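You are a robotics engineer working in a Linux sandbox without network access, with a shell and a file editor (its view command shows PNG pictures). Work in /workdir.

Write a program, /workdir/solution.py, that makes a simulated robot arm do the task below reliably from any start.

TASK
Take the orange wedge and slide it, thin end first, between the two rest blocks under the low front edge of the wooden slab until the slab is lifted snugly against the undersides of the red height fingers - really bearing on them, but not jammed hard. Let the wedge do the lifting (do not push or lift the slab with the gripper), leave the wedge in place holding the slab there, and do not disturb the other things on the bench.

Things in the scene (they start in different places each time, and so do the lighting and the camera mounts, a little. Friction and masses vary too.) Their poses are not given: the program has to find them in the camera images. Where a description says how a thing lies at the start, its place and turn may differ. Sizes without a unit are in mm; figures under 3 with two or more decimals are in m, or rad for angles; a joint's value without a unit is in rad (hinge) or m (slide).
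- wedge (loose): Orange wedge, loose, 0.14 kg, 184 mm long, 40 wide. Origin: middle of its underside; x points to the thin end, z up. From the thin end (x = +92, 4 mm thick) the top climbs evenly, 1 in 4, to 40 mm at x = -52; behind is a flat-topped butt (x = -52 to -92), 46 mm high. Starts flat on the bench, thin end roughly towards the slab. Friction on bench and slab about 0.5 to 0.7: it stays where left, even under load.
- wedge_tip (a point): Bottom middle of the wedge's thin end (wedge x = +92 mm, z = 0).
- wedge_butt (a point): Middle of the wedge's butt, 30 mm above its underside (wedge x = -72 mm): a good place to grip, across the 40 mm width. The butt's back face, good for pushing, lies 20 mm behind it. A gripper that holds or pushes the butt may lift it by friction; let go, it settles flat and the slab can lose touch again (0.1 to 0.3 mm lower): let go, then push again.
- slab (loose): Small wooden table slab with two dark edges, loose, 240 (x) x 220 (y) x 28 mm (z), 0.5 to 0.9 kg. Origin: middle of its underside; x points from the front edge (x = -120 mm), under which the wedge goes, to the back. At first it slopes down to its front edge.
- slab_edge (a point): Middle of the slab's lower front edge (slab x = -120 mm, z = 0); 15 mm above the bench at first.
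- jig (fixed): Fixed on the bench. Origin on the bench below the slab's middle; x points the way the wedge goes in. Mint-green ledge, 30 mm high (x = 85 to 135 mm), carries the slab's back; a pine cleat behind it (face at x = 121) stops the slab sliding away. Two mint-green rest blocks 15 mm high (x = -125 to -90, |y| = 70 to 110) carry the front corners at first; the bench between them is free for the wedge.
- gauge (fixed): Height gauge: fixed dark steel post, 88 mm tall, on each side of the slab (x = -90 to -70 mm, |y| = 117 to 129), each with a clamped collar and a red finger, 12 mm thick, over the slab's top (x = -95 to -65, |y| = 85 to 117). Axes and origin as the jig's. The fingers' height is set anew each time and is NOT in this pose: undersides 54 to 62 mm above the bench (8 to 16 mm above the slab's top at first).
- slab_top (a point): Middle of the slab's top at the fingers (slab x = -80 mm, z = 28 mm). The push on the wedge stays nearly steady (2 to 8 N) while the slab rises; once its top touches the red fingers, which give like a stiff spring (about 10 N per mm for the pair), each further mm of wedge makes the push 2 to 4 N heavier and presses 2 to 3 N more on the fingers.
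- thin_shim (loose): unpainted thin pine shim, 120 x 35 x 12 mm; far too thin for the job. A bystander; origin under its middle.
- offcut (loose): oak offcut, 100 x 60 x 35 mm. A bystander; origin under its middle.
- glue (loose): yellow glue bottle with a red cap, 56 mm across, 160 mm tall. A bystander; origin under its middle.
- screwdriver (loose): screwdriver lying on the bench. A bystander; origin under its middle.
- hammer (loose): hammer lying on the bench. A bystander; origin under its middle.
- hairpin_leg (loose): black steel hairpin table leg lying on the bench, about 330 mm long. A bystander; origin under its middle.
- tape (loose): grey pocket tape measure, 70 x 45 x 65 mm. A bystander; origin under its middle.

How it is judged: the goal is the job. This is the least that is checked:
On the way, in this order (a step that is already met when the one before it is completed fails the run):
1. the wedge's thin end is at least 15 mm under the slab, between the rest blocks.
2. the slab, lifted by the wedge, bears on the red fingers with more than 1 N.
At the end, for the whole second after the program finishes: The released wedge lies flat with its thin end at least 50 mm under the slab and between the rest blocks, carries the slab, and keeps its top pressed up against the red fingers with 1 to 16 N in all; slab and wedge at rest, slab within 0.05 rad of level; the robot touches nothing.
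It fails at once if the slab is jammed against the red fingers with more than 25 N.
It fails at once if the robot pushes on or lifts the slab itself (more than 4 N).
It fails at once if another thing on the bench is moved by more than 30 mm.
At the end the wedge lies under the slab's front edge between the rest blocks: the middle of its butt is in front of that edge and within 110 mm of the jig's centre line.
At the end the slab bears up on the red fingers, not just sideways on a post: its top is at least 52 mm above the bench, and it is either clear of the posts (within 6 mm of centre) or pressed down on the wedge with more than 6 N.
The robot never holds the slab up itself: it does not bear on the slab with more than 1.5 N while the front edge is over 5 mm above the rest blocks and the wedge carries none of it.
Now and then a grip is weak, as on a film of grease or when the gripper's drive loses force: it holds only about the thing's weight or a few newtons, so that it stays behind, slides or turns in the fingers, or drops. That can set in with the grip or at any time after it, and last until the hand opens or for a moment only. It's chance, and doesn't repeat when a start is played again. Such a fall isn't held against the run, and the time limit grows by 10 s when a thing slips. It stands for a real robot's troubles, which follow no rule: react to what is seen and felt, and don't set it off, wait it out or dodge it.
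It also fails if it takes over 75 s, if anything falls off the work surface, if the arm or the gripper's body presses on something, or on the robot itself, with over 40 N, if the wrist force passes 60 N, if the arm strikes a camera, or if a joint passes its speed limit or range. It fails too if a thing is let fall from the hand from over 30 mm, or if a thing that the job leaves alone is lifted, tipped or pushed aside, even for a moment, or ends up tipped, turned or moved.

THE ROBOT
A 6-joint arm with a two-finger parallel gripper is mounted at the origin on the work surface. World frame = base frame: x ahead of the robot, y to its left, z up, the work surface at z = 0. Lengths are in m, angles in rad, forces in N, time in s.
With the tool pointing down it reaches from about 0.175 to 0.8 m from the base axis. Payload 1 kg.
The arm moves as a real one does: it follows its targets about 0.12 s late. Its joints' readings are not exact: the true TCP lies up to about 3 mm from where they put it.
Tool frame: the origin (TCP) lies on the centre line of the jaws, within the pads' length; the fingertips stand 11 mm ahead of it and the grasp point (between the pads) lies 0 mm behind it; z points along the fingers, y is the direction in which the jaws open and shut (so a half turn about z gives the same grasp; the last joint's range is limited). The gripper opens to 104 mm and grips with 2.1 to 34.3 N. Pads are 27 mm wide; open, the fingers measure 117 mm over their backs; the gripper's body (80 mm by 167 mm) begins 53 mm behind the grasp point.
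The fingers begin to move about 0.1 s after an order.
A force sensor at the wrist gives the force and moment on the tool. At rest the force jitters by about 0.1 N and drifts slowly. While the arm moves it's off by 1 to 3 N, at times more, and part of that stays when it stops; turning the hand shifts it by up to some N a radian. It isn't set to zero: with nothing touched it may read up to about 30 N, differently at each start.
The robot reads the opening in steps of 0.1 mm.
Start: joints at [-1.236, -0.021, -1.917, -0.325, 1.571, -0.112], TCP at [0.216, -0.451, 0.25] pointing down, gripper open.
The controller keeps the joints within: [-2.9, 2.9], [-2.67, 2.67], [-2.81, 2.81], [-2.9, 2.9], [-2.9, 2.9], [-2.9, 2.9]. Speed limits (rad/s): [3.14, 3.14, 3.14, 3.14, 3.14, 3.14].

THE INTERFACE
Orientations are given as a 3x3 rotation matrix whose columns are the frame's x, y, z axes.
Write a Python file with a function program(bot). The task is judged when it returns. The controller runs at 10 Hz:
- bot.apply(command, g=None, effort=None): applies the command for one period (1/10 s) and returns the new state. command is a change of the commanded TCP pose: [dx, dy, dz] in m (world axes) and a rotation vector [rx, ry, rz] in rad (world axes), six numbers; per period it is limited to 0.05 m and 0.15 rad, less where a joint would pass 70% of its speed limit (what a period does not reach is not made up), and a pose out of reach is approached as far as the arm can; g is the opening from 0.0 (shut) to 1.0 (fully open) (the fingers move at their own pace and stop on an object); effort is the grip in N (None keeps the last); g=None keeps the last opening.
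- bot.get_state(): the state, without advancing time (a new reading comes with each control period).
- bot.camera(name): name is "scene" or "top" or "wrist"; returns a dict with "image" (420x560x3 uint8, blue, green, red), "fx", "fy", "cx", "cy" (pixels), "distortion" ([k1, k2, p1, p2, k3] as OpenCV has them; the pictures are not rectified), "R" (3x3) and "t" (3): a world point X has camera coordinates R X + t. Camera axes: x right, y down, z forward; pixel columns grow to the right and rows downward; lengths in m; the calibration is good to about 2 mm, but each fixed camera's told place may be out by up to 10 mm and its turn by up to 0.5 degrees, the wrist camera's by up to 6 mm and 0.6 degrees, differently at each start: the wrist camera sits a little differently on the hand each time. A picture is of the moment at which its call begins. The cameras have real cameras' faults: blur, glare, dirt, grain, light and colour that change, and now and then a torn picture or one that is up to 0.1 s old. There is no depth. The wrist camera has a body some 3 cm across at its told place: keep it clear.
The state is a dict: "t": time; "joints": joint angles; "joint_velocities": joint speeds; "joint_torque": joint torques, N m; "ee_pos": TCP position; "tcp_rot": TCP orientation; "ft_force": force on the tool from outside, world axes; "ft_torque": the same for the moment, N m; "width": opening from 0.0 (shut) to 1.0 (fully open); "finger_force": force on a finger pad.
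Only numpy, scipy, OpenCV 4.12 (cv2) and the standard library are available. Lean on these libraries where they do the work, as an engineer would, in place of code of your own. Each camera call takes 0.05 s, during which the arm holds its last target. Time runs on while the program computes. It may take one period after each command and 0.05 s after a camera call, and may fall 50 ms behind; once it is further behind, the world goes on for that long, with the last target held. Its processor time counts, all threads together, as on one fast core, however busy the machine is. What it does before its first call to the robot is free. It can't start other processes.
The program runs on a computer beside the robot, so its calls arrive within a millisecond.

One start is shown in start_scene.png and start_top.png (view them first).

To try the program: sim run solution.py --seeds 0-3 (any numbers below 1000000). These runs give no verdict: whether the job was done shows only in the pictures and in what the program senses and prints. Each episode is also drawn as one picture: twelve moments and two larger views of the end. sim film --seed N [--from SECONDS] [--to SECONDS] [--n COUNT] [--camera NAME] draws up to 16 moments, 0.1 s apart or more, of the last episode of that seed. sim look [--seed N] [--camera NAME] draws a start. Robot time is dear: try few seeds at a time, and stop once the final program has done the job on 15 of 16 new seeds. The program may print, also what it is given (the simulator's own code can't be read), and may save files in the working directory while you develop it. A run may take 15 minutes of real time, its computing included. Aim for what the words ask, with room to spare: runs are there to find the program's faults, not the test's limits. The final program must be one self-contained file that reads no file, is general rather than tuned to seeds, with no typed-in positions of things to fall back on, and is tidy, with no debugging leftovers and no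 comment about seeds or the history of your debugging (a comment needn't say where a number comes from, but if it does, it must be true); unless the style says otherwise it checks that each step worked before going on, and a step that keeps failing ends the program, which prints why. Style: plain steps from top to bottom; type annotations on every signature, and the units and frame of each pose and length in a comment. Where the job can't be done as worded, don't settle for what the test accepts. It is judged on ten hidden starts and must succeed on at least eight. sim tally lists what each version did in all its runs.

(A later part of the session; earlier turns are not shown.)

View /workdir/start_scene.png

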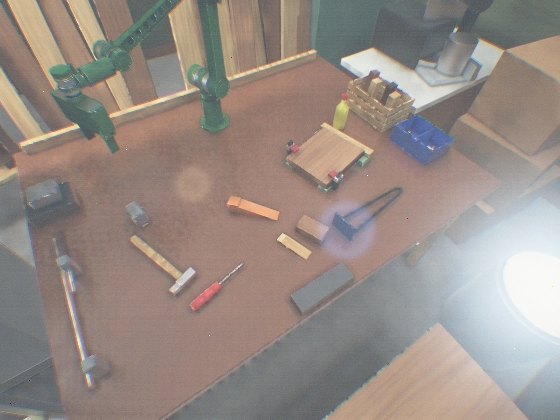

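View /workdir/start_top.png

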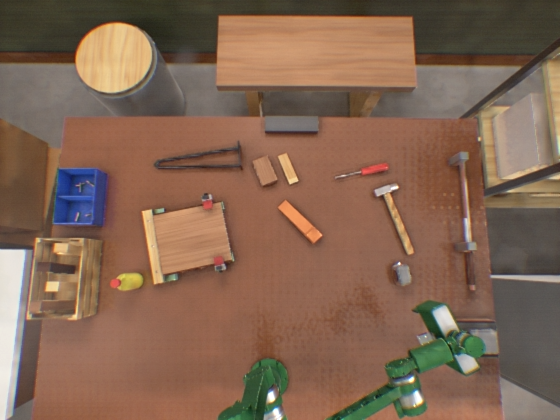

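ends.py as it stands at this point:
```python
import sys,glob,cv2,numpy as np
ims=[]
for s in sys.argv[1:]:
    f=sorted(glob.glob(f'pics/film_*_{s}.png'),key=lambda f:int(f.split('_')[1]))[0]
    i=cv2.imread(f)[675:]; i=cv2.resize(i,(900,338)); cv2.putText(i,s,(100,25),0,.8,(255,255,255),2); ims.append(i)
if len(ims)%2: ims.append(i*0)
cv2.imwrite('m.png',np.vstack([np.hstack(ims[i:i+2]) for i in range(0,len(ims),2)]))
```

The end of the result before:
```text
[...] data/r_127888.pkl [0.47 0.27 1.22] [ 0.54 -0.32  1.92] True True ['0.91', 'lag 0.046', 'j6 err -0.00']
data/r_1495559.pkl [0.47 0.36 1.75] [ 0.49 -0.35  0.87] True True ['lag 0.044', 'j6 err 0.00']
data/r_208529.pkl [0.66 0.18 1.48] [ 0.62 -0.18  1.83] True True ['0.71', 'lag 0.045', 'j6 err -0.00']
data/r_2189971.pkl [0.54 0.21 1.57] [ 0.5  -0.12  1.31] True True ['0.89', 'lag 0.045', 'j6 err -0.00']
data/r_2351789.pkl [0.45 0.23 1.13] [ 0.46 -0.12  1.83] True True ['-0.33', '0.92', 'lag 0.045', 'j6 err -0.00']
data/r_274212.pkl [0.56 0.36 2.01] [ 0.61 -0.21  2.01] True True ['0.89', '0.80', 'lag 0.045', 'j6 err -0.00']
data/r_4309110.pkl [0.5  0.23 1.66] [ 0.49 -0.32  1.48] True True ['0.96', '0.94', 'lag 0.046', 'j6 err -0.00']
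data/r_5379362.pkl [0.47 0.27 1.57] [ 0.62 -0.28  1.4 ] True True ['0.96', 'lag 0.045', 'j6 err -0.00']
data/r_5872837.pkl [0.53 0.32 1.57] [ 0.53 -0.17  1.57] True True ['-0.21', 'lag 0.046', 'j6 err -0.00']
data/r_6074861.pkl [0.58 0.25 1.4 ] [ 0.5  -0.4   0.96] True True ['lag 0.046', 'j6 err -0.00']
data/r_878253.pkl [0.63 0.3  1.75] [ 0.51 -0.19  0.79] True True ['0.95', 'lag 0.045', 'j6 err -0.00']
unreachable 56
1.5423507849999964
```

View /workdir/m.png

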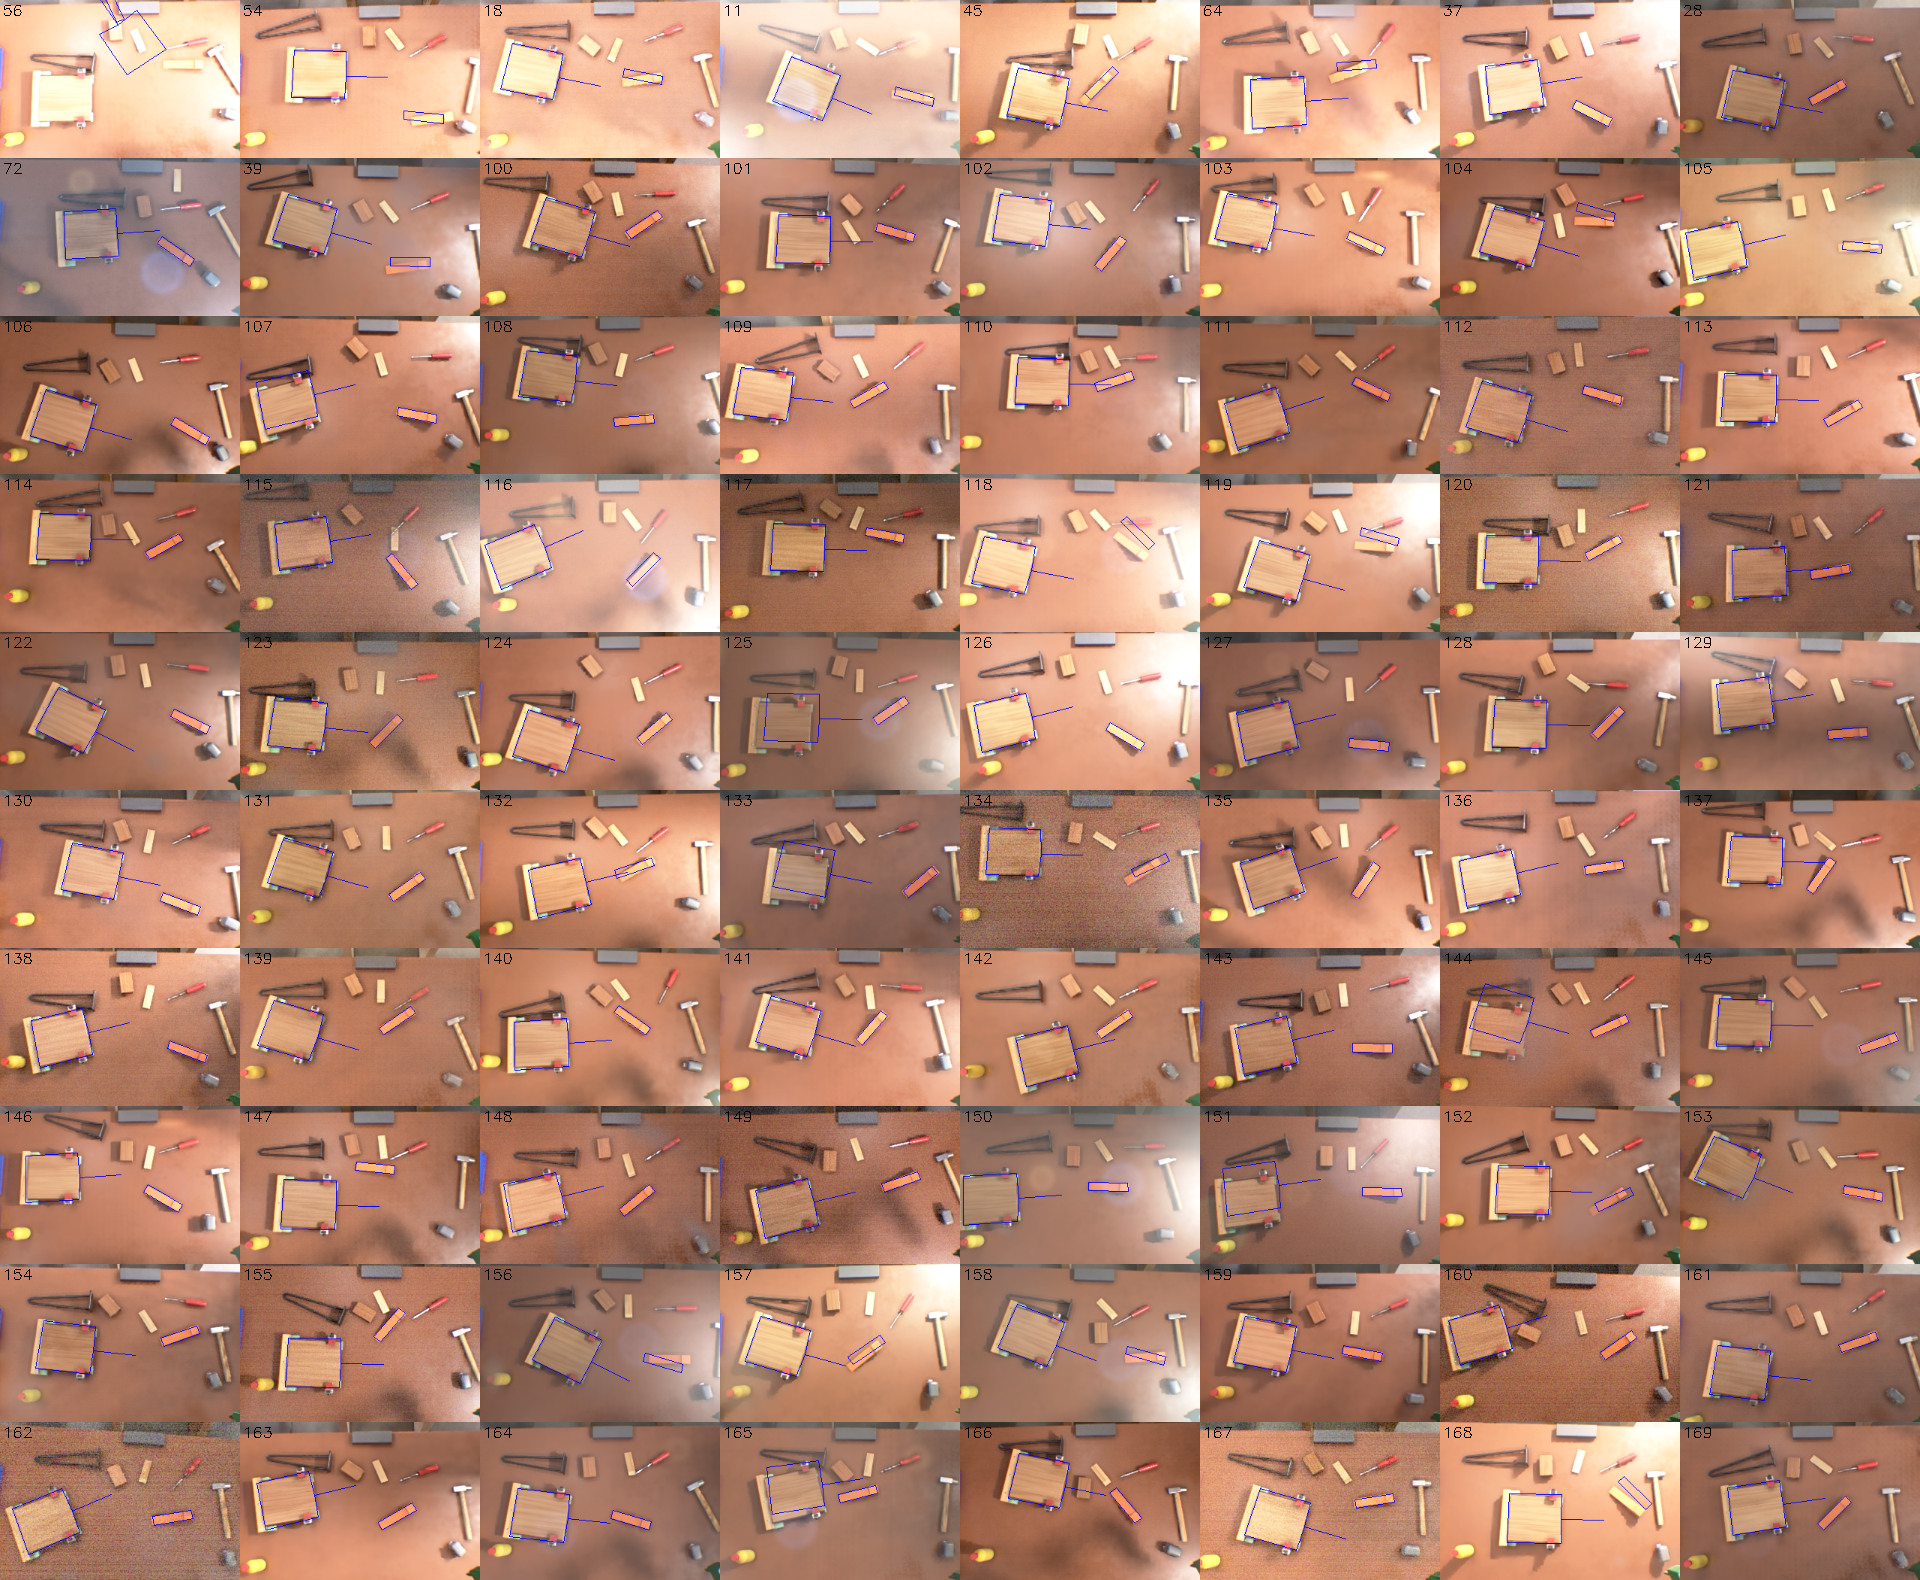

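```bash
cd /workdir; cp solution.py dev.py; cat >> dev.py <<'E'

_s=search
def search(p,c,z,score,*a):
    r=_s(p,c,z,score,*a)
    return [np.array([.58,.46,-1.31])]+r if score is jig_score else r
_l=locate_jig
def locate_jig(arm,o):
    print(_l(arm,o),arm.state['joints'].round(2),arm.state['tcp_rot'][:,2].round(3)); raise StepFailed('clip ends')
E
sim run dev.py --seeds 3007 | grep -v drawn
```

```text
seed 3007: ran (11.07 s, 0.57 s of it while the program computed)
  peaks (forces smoothed over 0.04 s; joint_speed as a share of its limit): {'wrist_N': 0.67, 'joint_speed': 0.4}
  printed:
    [0.4768732  0.34106374 1.75531431] [ 0.43  0.2  -1.79 -0.42  1.57  1.83] [-0.    -0.003 -1.   ]
    Stopped: clip ends.
1 run
```

```bash
cd /workdir; sim run solution.py --seeds 4000-4007 | grep -v -e drawn -e printed: | sed 's/(forces smoothed.*limit)//'; python3 ends.py $(seq 4000 4007)
```

View /workdir/m.png

```text
seed 4000: ran (48.44 s, 0.84 s of it while the program computed)
  peaks : {'wrist_N': 13.64, 'joint_speed': 0.41}
    Lane: 0 mm off centre, turned 0.00 rad, 50 mm clear.
    Lifting took 4.6 N; the push grew by 6.6 N in the last 3.8 mm.
    Pushed again with 10.8 N: the wedge went 0.0 mm further, to 121.3 mm.
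    Done: the wedge holds the slab against the red fingers.
seed 4001: ran (43.06 s, 0.96 s of it while the program computed)
  peaks : {'wrist_N': 14.2, 'joint_speed': 0.5}
    Lane: 0 mm off centre, turned 0.00 rad, 50 mm clear.
    Lifting took 4.8 N; the push grew by 6.2 N in the last 3.7 mm.
    Pushed again with 11.0 N: the wedge went 0.2 mm further, to 118.4 mm.
    Done: the wedge holds the slab against the red fingers.
seed 4002: ran (43.94 s, 0.94 s of it while the program computed)
  peaks : {'wrist_N': 15.26, 'joint_speed': 0.48}
    Lane: 0 mm off centre, turned 0.00 rad, 50 mm clear.
    Lifting took 5.7 N; the push grew by 6.6 N in the last 3.7 mm.
    Pushed again with 12.6 N: the wedge went 0.3 mm further, to 109.2 mm.
    Done: the wedge holds the slab against the red fingers.
seed 4003: ran (56.02 s, 0.82 s of it while the program computed)
  peaks : {'wrist_N': 8.4, 'joint_speed': 0.35}
    Lane: -18 mm off centre, turned 0.37 rad, 30 mm clear.
    The wedge slipped as it was lifted.
    The wedge is not at the mouth of the lane yet.
    Lifting took 4.3 N; the push grew by 4.0 N in the last 4.2 mm.
    Pushed again with 8.2 N: the wedge went 1.2 mm further, to 121.2 mm.
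    Pushed again with 7.9 N: the wedge went 0.6 mm further, to 121.8 mm.
    Done: the wedge holds the slab against the red fingers.
seed 4004: ran (46.08 s, 0.68 s of it while the program computed)
  peaks : {'wrist_N': 10.95, 'joint_speed': 0.41}
    Lane: 0 mm off centre, turned 0.00 rad, 47 mm clear.
    Lifting took 3.3 N; the push grew by 5.3 N in the last 3.7 mm.
    Pushed again with 8.5 N: the wedge went 0.2 mm further, to 117.2 mm.
    Done: the wedge holds the slab against the red fingers.
seed 4005: ran (51.29 s, 0.84 s of it while the program computed)
  peaks : {'wrist_N': 13.85, 'joint_speed': 0.56}
    Lane: 0 mm off centre, turned 0.00 rad, 50 mm clear.
    The wedge slipped as it was lifted.
    The wedge is not at the mouth of the lane yet.
    Lifting took 3.7 N; the push grew by 6.4 N in the last 3.6 mm.
    Pushed again with 10.0 N: the wedge went 0.1 mm further, to 123.3 mm.
    Done: the wedge holds the slab against the red fingers.
seed 4006: ran (52.91 s, 0.91 s of it while the program computed)
  peaks : {'wrist_N': 11.91, 'joint_speed': 0.51}
    Lane: 0 mm off centre, turned 0.00 rad, 50 mm clear.
    The wedge slipped on the way.
    The wedge is not at the mouth of the lane yet.
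    Lifting took 3.2 N; the push grew by 4.5 N in the last 3.7 mm.
    Pushed again with 7.5 N: the wedge went 0.1 mm further, to 119.4 mm.
    Done: the wedge holds the slab against the red fingers.
seed 4007: ran (50.88 s, 0.88 s of it while the program computed)
  peaks : {'wrist_N': 11.07, 'joint_speed': 0.41}
    Lane: 0 mm off centre, turned 0.00 rad, 40 mm clear.
    The wedge slipped as it was lifted.
    The wedge is not at the mouth of the lane yet.
    Lifting took 3.7 N; the push grew by 5.3 N in the last 3.6 mm.
    Pushed again with 8.6 N: the wedge went 0.1 mm further, to 121.9 mm.
    Done: the wedge holds the slab against the red fingers.
8 run
```

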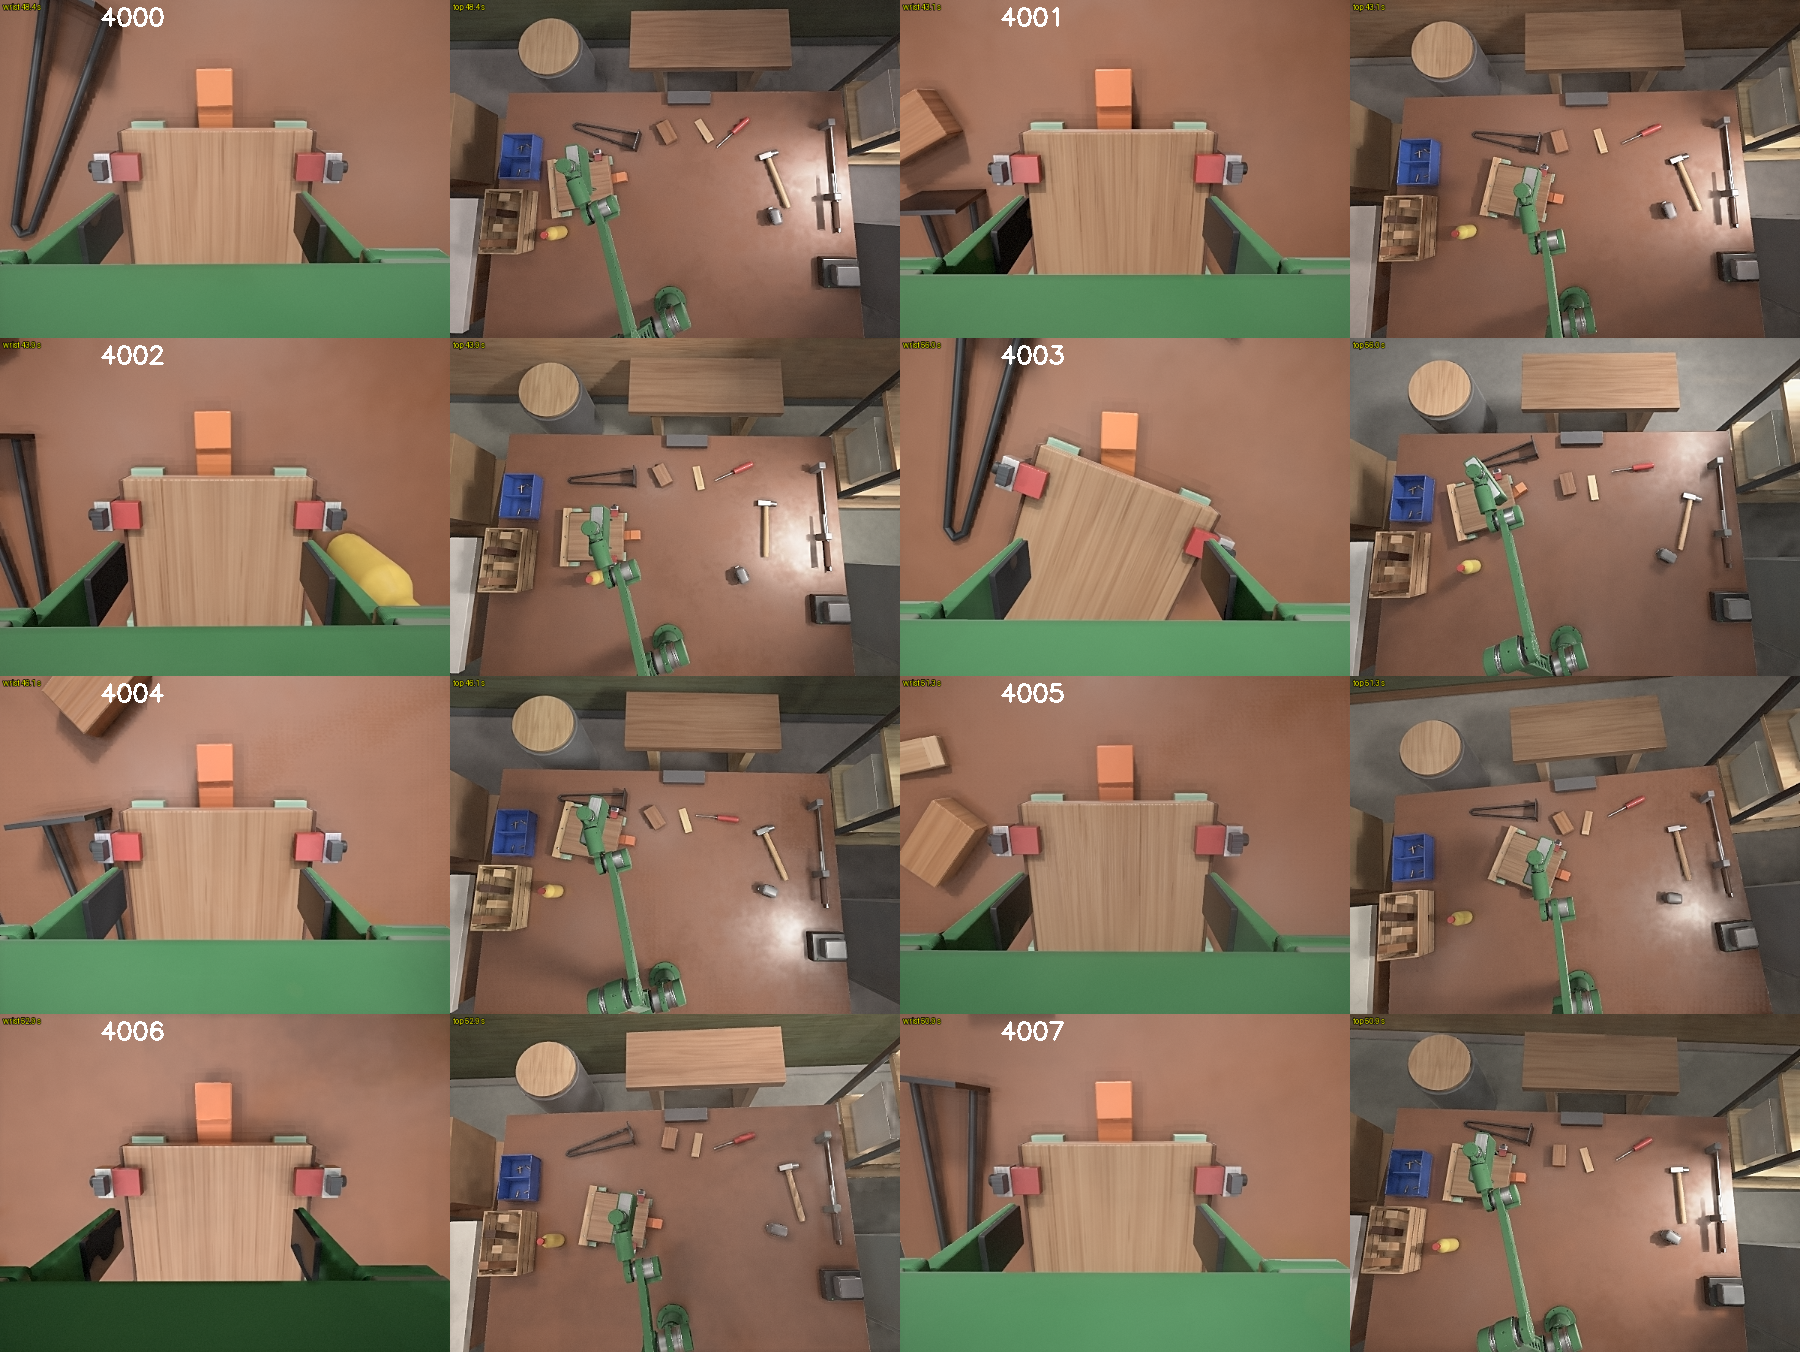

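```bash
cd /workdir; F=""; for s in 4003 4005 4006 4007; do F="$F $(sim film --seed $s --from 12 --to 17.5 --n 12 --camera wrist | awk '{print $2}')"; done; python3 -c "
import cv2,numpy as np
I=[cv2.resize(cv2.imread(f),(960,540)) for f in '$F'.split()]
cv2.imwrite('m2.png',np.vstack([np.hstack(I[:2]),np.hstack(I[2:])]))"
sim run solution.py --seeds 4008-4015 | grep -v -e drawn -e printed: | sed 's/(forces smoothed.*limit)//'; python3 ends.py $(seq 4008 4015)
```

View /workdir/m2.png

View /workdir/m.png

```text
seed 4008: ran (41.53 s, 0.83 s of it while the program computed)
  peaks : {'wrist_N': 7.47, 'joint_speed': 0.4}
    Lane: 0 mm off centre, turned 0.00 rad, 50 mm clear.
    Lifting took 2.6 N; the push grew by 4.0 N in the last 3.6 mm.
    Pushed again with 6.4 N: the wedge went 0.1 mm further, to 114.3 mm.
    Done: the wedge holds the slab against the red fingers.
seed 4009: ran (39.87 s, 0.87 s of it while the program computed)
  peaks : {'wrist_N': 7.59, 'joint_speed': 0.37}
    Lane: 30 mm off centre, turned -0.05 rad, 20 mm clear.
    Lifting took 2.9 N; the push grew by 3.4 N in the last 3.8 mm.
    Pushed again with 6.2 N: the wedge went 0.1 mm further, to 94.9 mm.
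    Done: the wedge holds the slab against the red fingers.
seed 4010: ran (42.6 s, 0.9 s of it while the program computed)
  peaks : {'wrist_N': 8.65, 'joint_speed': 0.53}
    Lane: 1 mm off centre, turned -0.21 rad, 42 mm clear.
    Lifting took 3.2 N; the push grew by 4.5 N in the last 3.6 mm.
    Pushed again with 7.3 N: the wedge went 0.1 mm further, to 111.4 mm.
    Done: the wedge holds the slab against the red fingers.
seed 4011: ran (42.5 s, 0.9 s of it while the program computed)
  peaks : {'wrist_N': 9.88, 'joint_speed': 0.45}
    Lane: 0 mm off centre, turned 0.00 rad, 50 mm clear.
    Lifting took 2.6 N; the push grew by 4.6 N in the last 3.7 mm.
    Pushed again with 7.0 N: the wedge went 0.0 mm further, to 109.6 mm.
    Done: the wedge holds the slab against the red fingers.
seed 4012: ran (42.55 s, 0.85 s of it while the program computed)
  peaks : {'wrist_N': 7.95, 'joint_speed': 0.36}
    Lane: 0 mm off centre, turned 0.00 rad, 47 mm clear.
    Lifting took 2.4 N; the push grew by 5.4 N in the last 3.7 mm.
    Pushed again with 7.6 N: the wedge went 0.2 mm further, to 108.1 mm.
    Done: the wedge holds the slab against the red fingers.
seed 4013: ran (43.34 s, 0.84 s of it while the program computed)
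  peaks : {'wrist_N': 8.28, 'joint_speed': 0.38}
    Lane: 30 mm off centre, turned -0.10 rad, 19 mm clear.
    Lifting took 3.6 N; the push grew by 4.3 N in the last 3.7 mm.
    Pushed again with 7.8 N: the wedge went -0.0 mm further, to 120.3 mm.
    Done: the wedge holds the slab against the red fingers.
seed 4014: ran (45.69 s, 0.89 s of it while the program computed)
  peaks : {'wrist_N': 11.65, 'joint_speed': 0.45}
    Lane: 0 mm off centre, turned 0.00 rad, 42 mm clear.
    Lifting took 2.9 N; the push grew by 5.5 N in the last 3.6 mm.
    Pushed again with 8.3 N: the wedge went 0.0 mm further, to 125.6 mm.
    Done: the wedge holds the slab against the red fingers.
seed 4015: ran (42.06 s, 0.86 s of it while the program computed)
  peaks : {'wrist_N': 9.96, 'joint_speed': 0.42}
    Lane: 0 mm off centre, turned 0.00 rad, 50 mm clear.
    Lifting took 2.5 N; the push grew by 3.9 N in the last 3.6 mm.
    Pushed again with 6.4 N: the wedge went 0.1 mm further, to 102.7 mm.
    Done: the wedge holds the slab against the red fingers.
8 run
```

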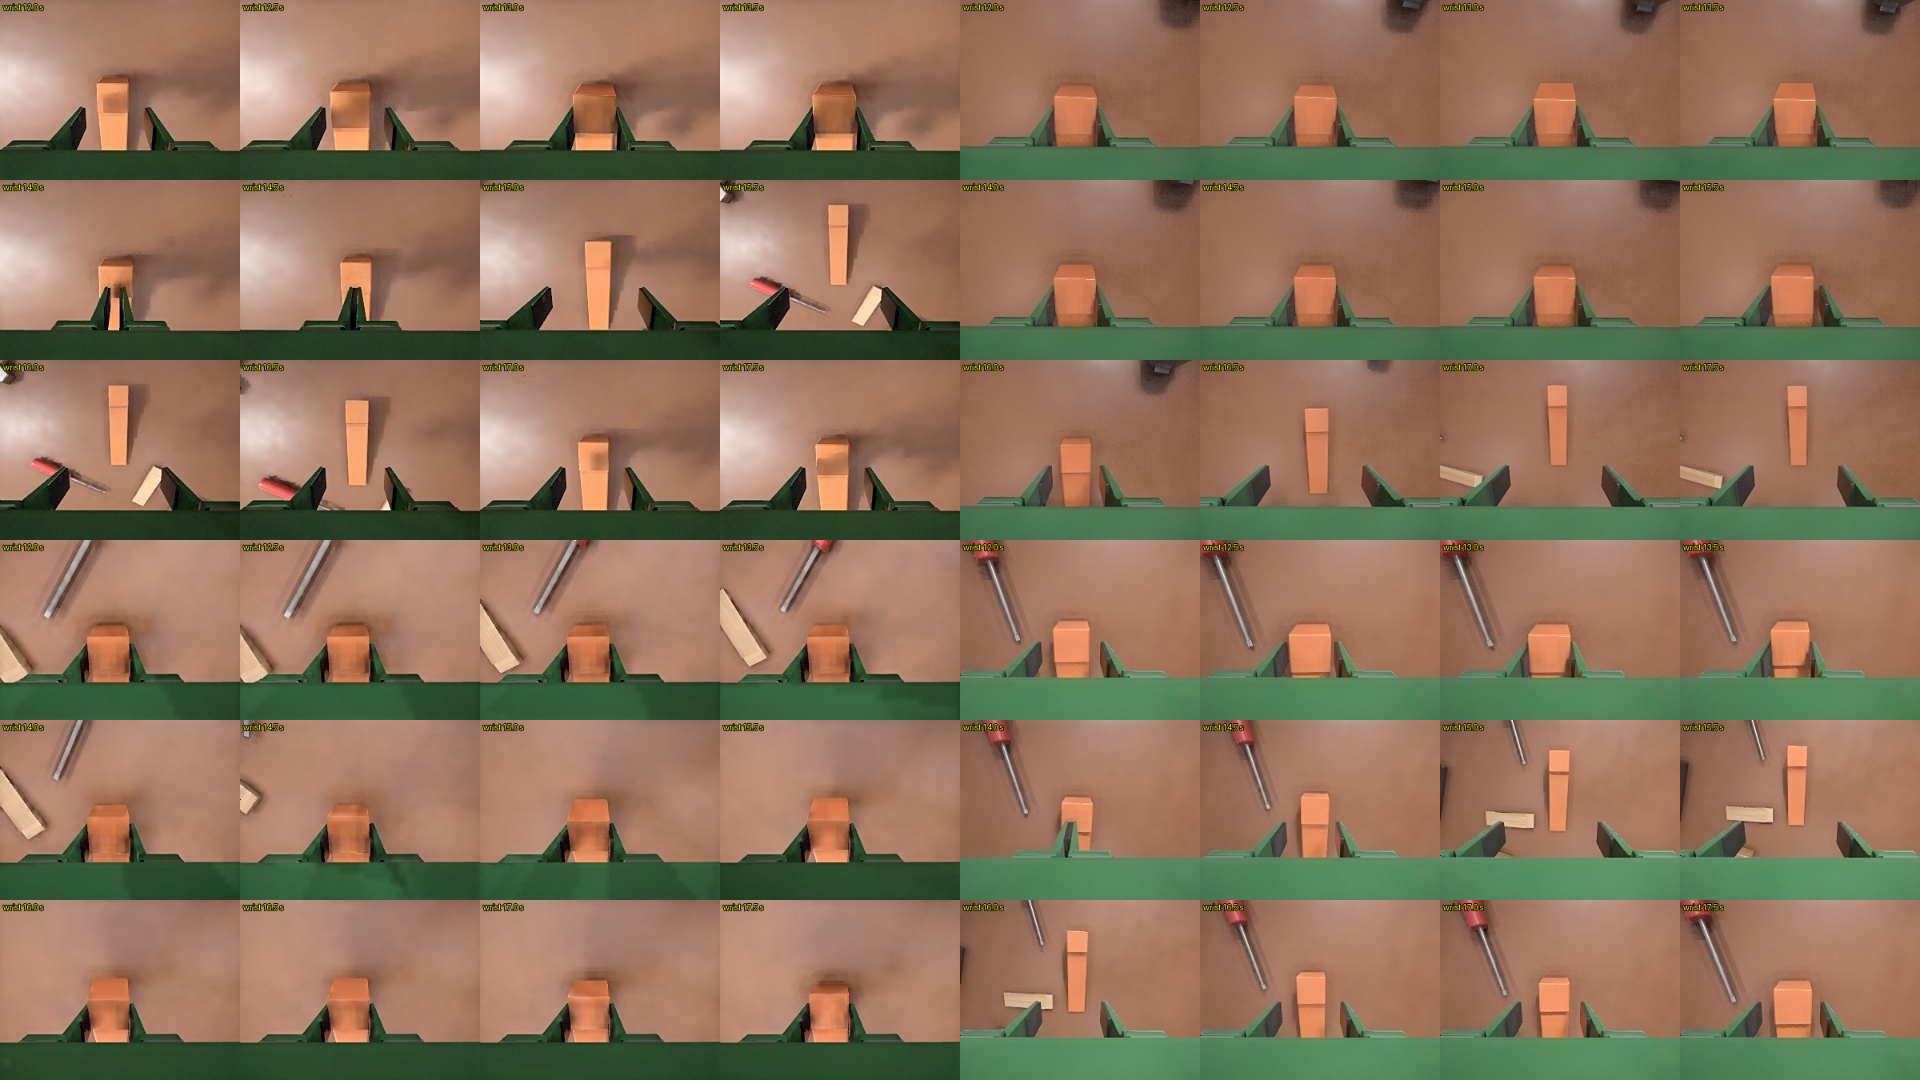

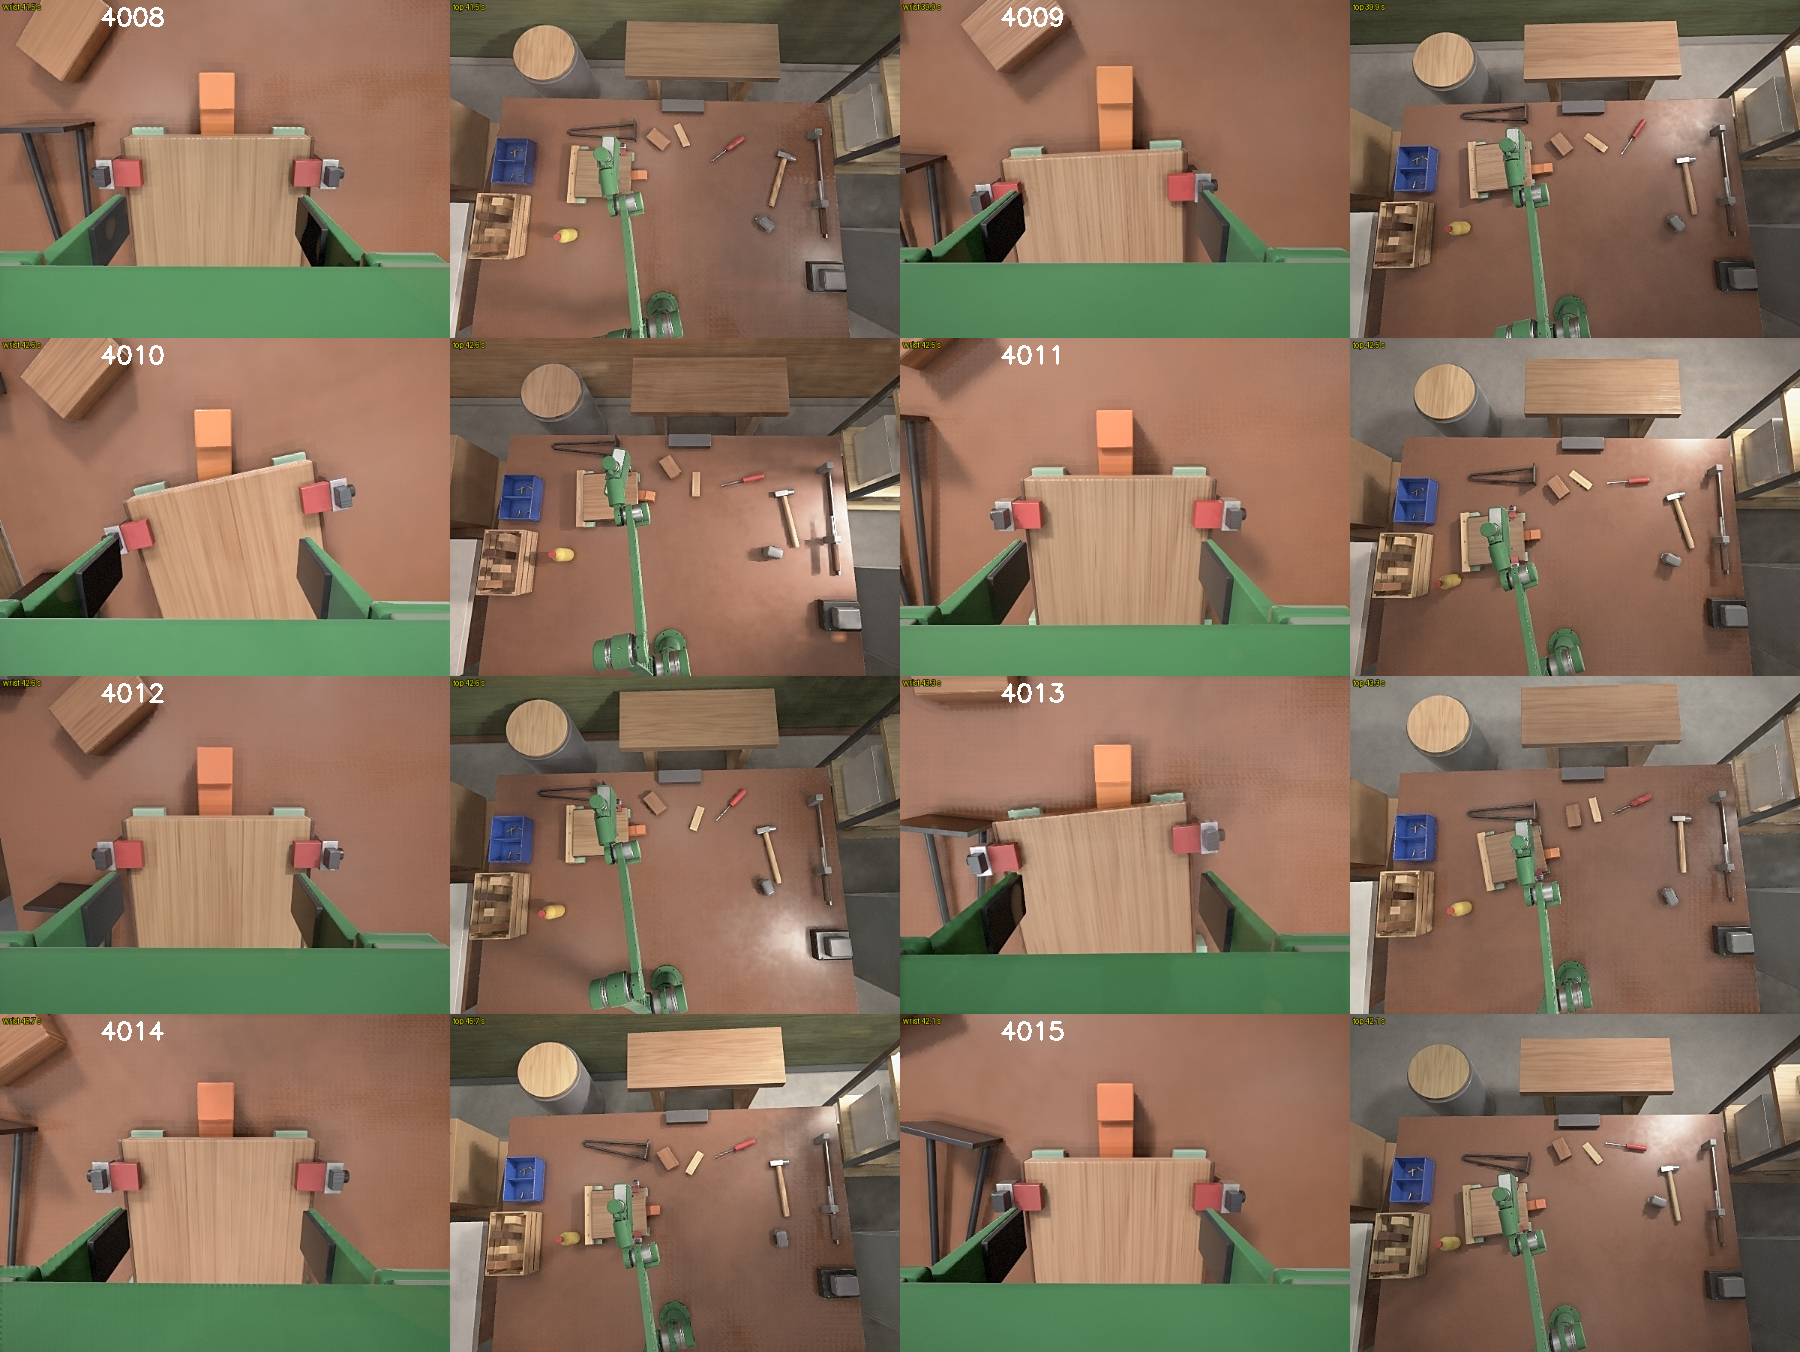

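```bash
cd /workdir; python3 - <<'E'
import cv2,glob,numpy as np,ast
o=[]
for s in range(4000,4016):
    i=cv2.imread(glob.glob(f'pics/film_*_{s}.png')[0]); a=i[:225,:300]; b=i[450:675,900:]
    d=cv2.resize(np.clip(cv2.absdiff(a,b).astype(int)*3,0,255).astype(np.uint8)[30:190,20:260],None,fx=2,fy=2); cv2.putText(d,str(s),(5,310),0,.6,(255,255,255)); o.append(d)
cv2.imwrite('m.png',np.vstack([np.hstack(o[i:i+4]) for i in range(0,16,4)]))
for n in ast.walk(ast.parse(open('solution.py').read())):
    if isinstance(n,ast.FunctionDef) and (n.returns is None or any(a.annotation is None and a.arg!='self' for a in n.args.args)): print('unannotated',n.name)
E
grep -nE "seed|open\(|pickle|debug" solution.py; wc -l solution.py; sim tally | tail -40; mkdir -p dev; mv dev*.py probe.py v*.py t_*.py plot.py pics.py ends.py wrap.txt looks sc data dev/; ls
```

View /workdir/m.png

```text
723 solution.py
versions 1-2: 7 runs
version 3, dev.py: 2 runs, on seeds 2-3; peak wrist force 23 N, highest fall 0 mm, largest shift of a thing to be left alone 0 mm
version 4, dev.py: 4 runs, on seeds 1-2,55-56; peak wrist force 15 N, highest fall 0 mm, largest shift of a thing to be left alone 0 mm
version 5, dev_weak.py: 1 runs, on seeds 4; peak wrist force 11 N, highest fall 0 mm, largest shift of a thing to be left alone 0 mm
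version 6, dev_drop.py: 1 runs, on seeds 6; peak wrist force 15 N, highest fall 29 mm, largest shift of a thing to be left alone 0 mm
version 7, solution.py: 16 runs, on seeds 1000-1015; peak wrist force 16 N, highest fall 0 mm, largest shift of a thing to be left alone 0 mm
version 8, dev.py: 1 runs, on seeds 1011; peak wrist force 1 N, highest fall 0 mm, largest shift of a thing to be left alone 0 mm
version 9, solution.py: 8 runs, on seeds 2000-2007; peak wrist force 14 N, highest fall 0 mm, largest shift of a thing to be left alone 0 mm
version 10, dev.py: 2 runs, on seeds 1010,2005; peak wrist force 2 N, highest fall 0 mm, largest shift of a thing to be left alone 0 mm
version 11, solution.py: 8 runs, on seeds 3000-3007; peak wrist force 52 N, highest fall 0 mm, largest shift of a thing to be left alone 0 mm
version 12, dev.py: 1 runs, on seeds 3007; peak wrist force 1 N, highest fall 0 mm, largest shift of a thing to be left alone 0 mm
version 13, dev.py: 1 runs, on seeds 3007; peak wrist force 1 N, highest fall 0 mm, largest shift of a thing to be left alone 0 mm
version 14, solution.py as it stands: 16 runs, on seeds 4000-4015; peak wrist force 15 N, highest fall 0 mm, largest shift of a thing to be left alone 0 mm
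dev
m.png
m2.png
m3.png
pics
solution.py
start_scene.png
start_top.png
```

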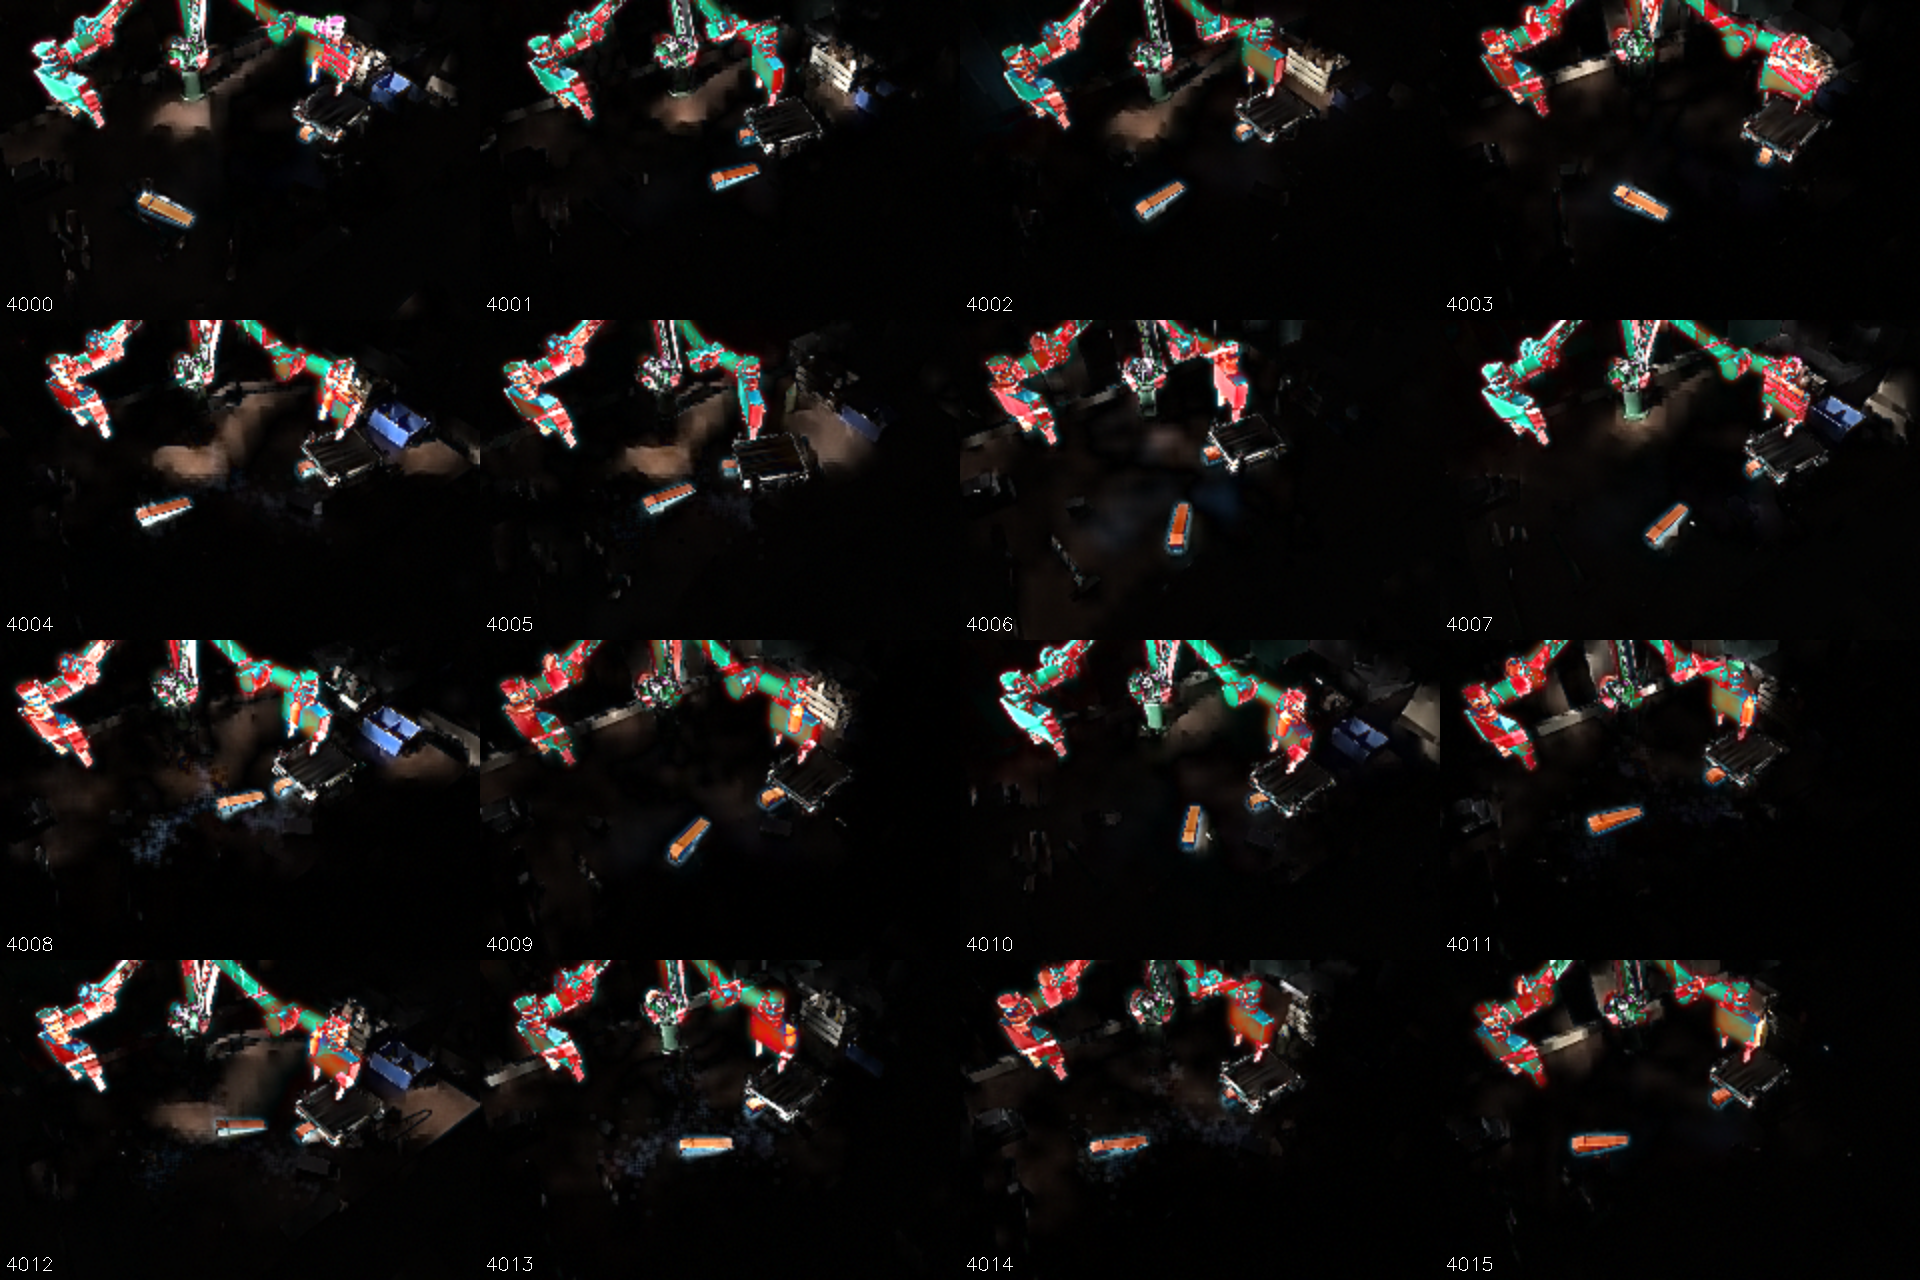

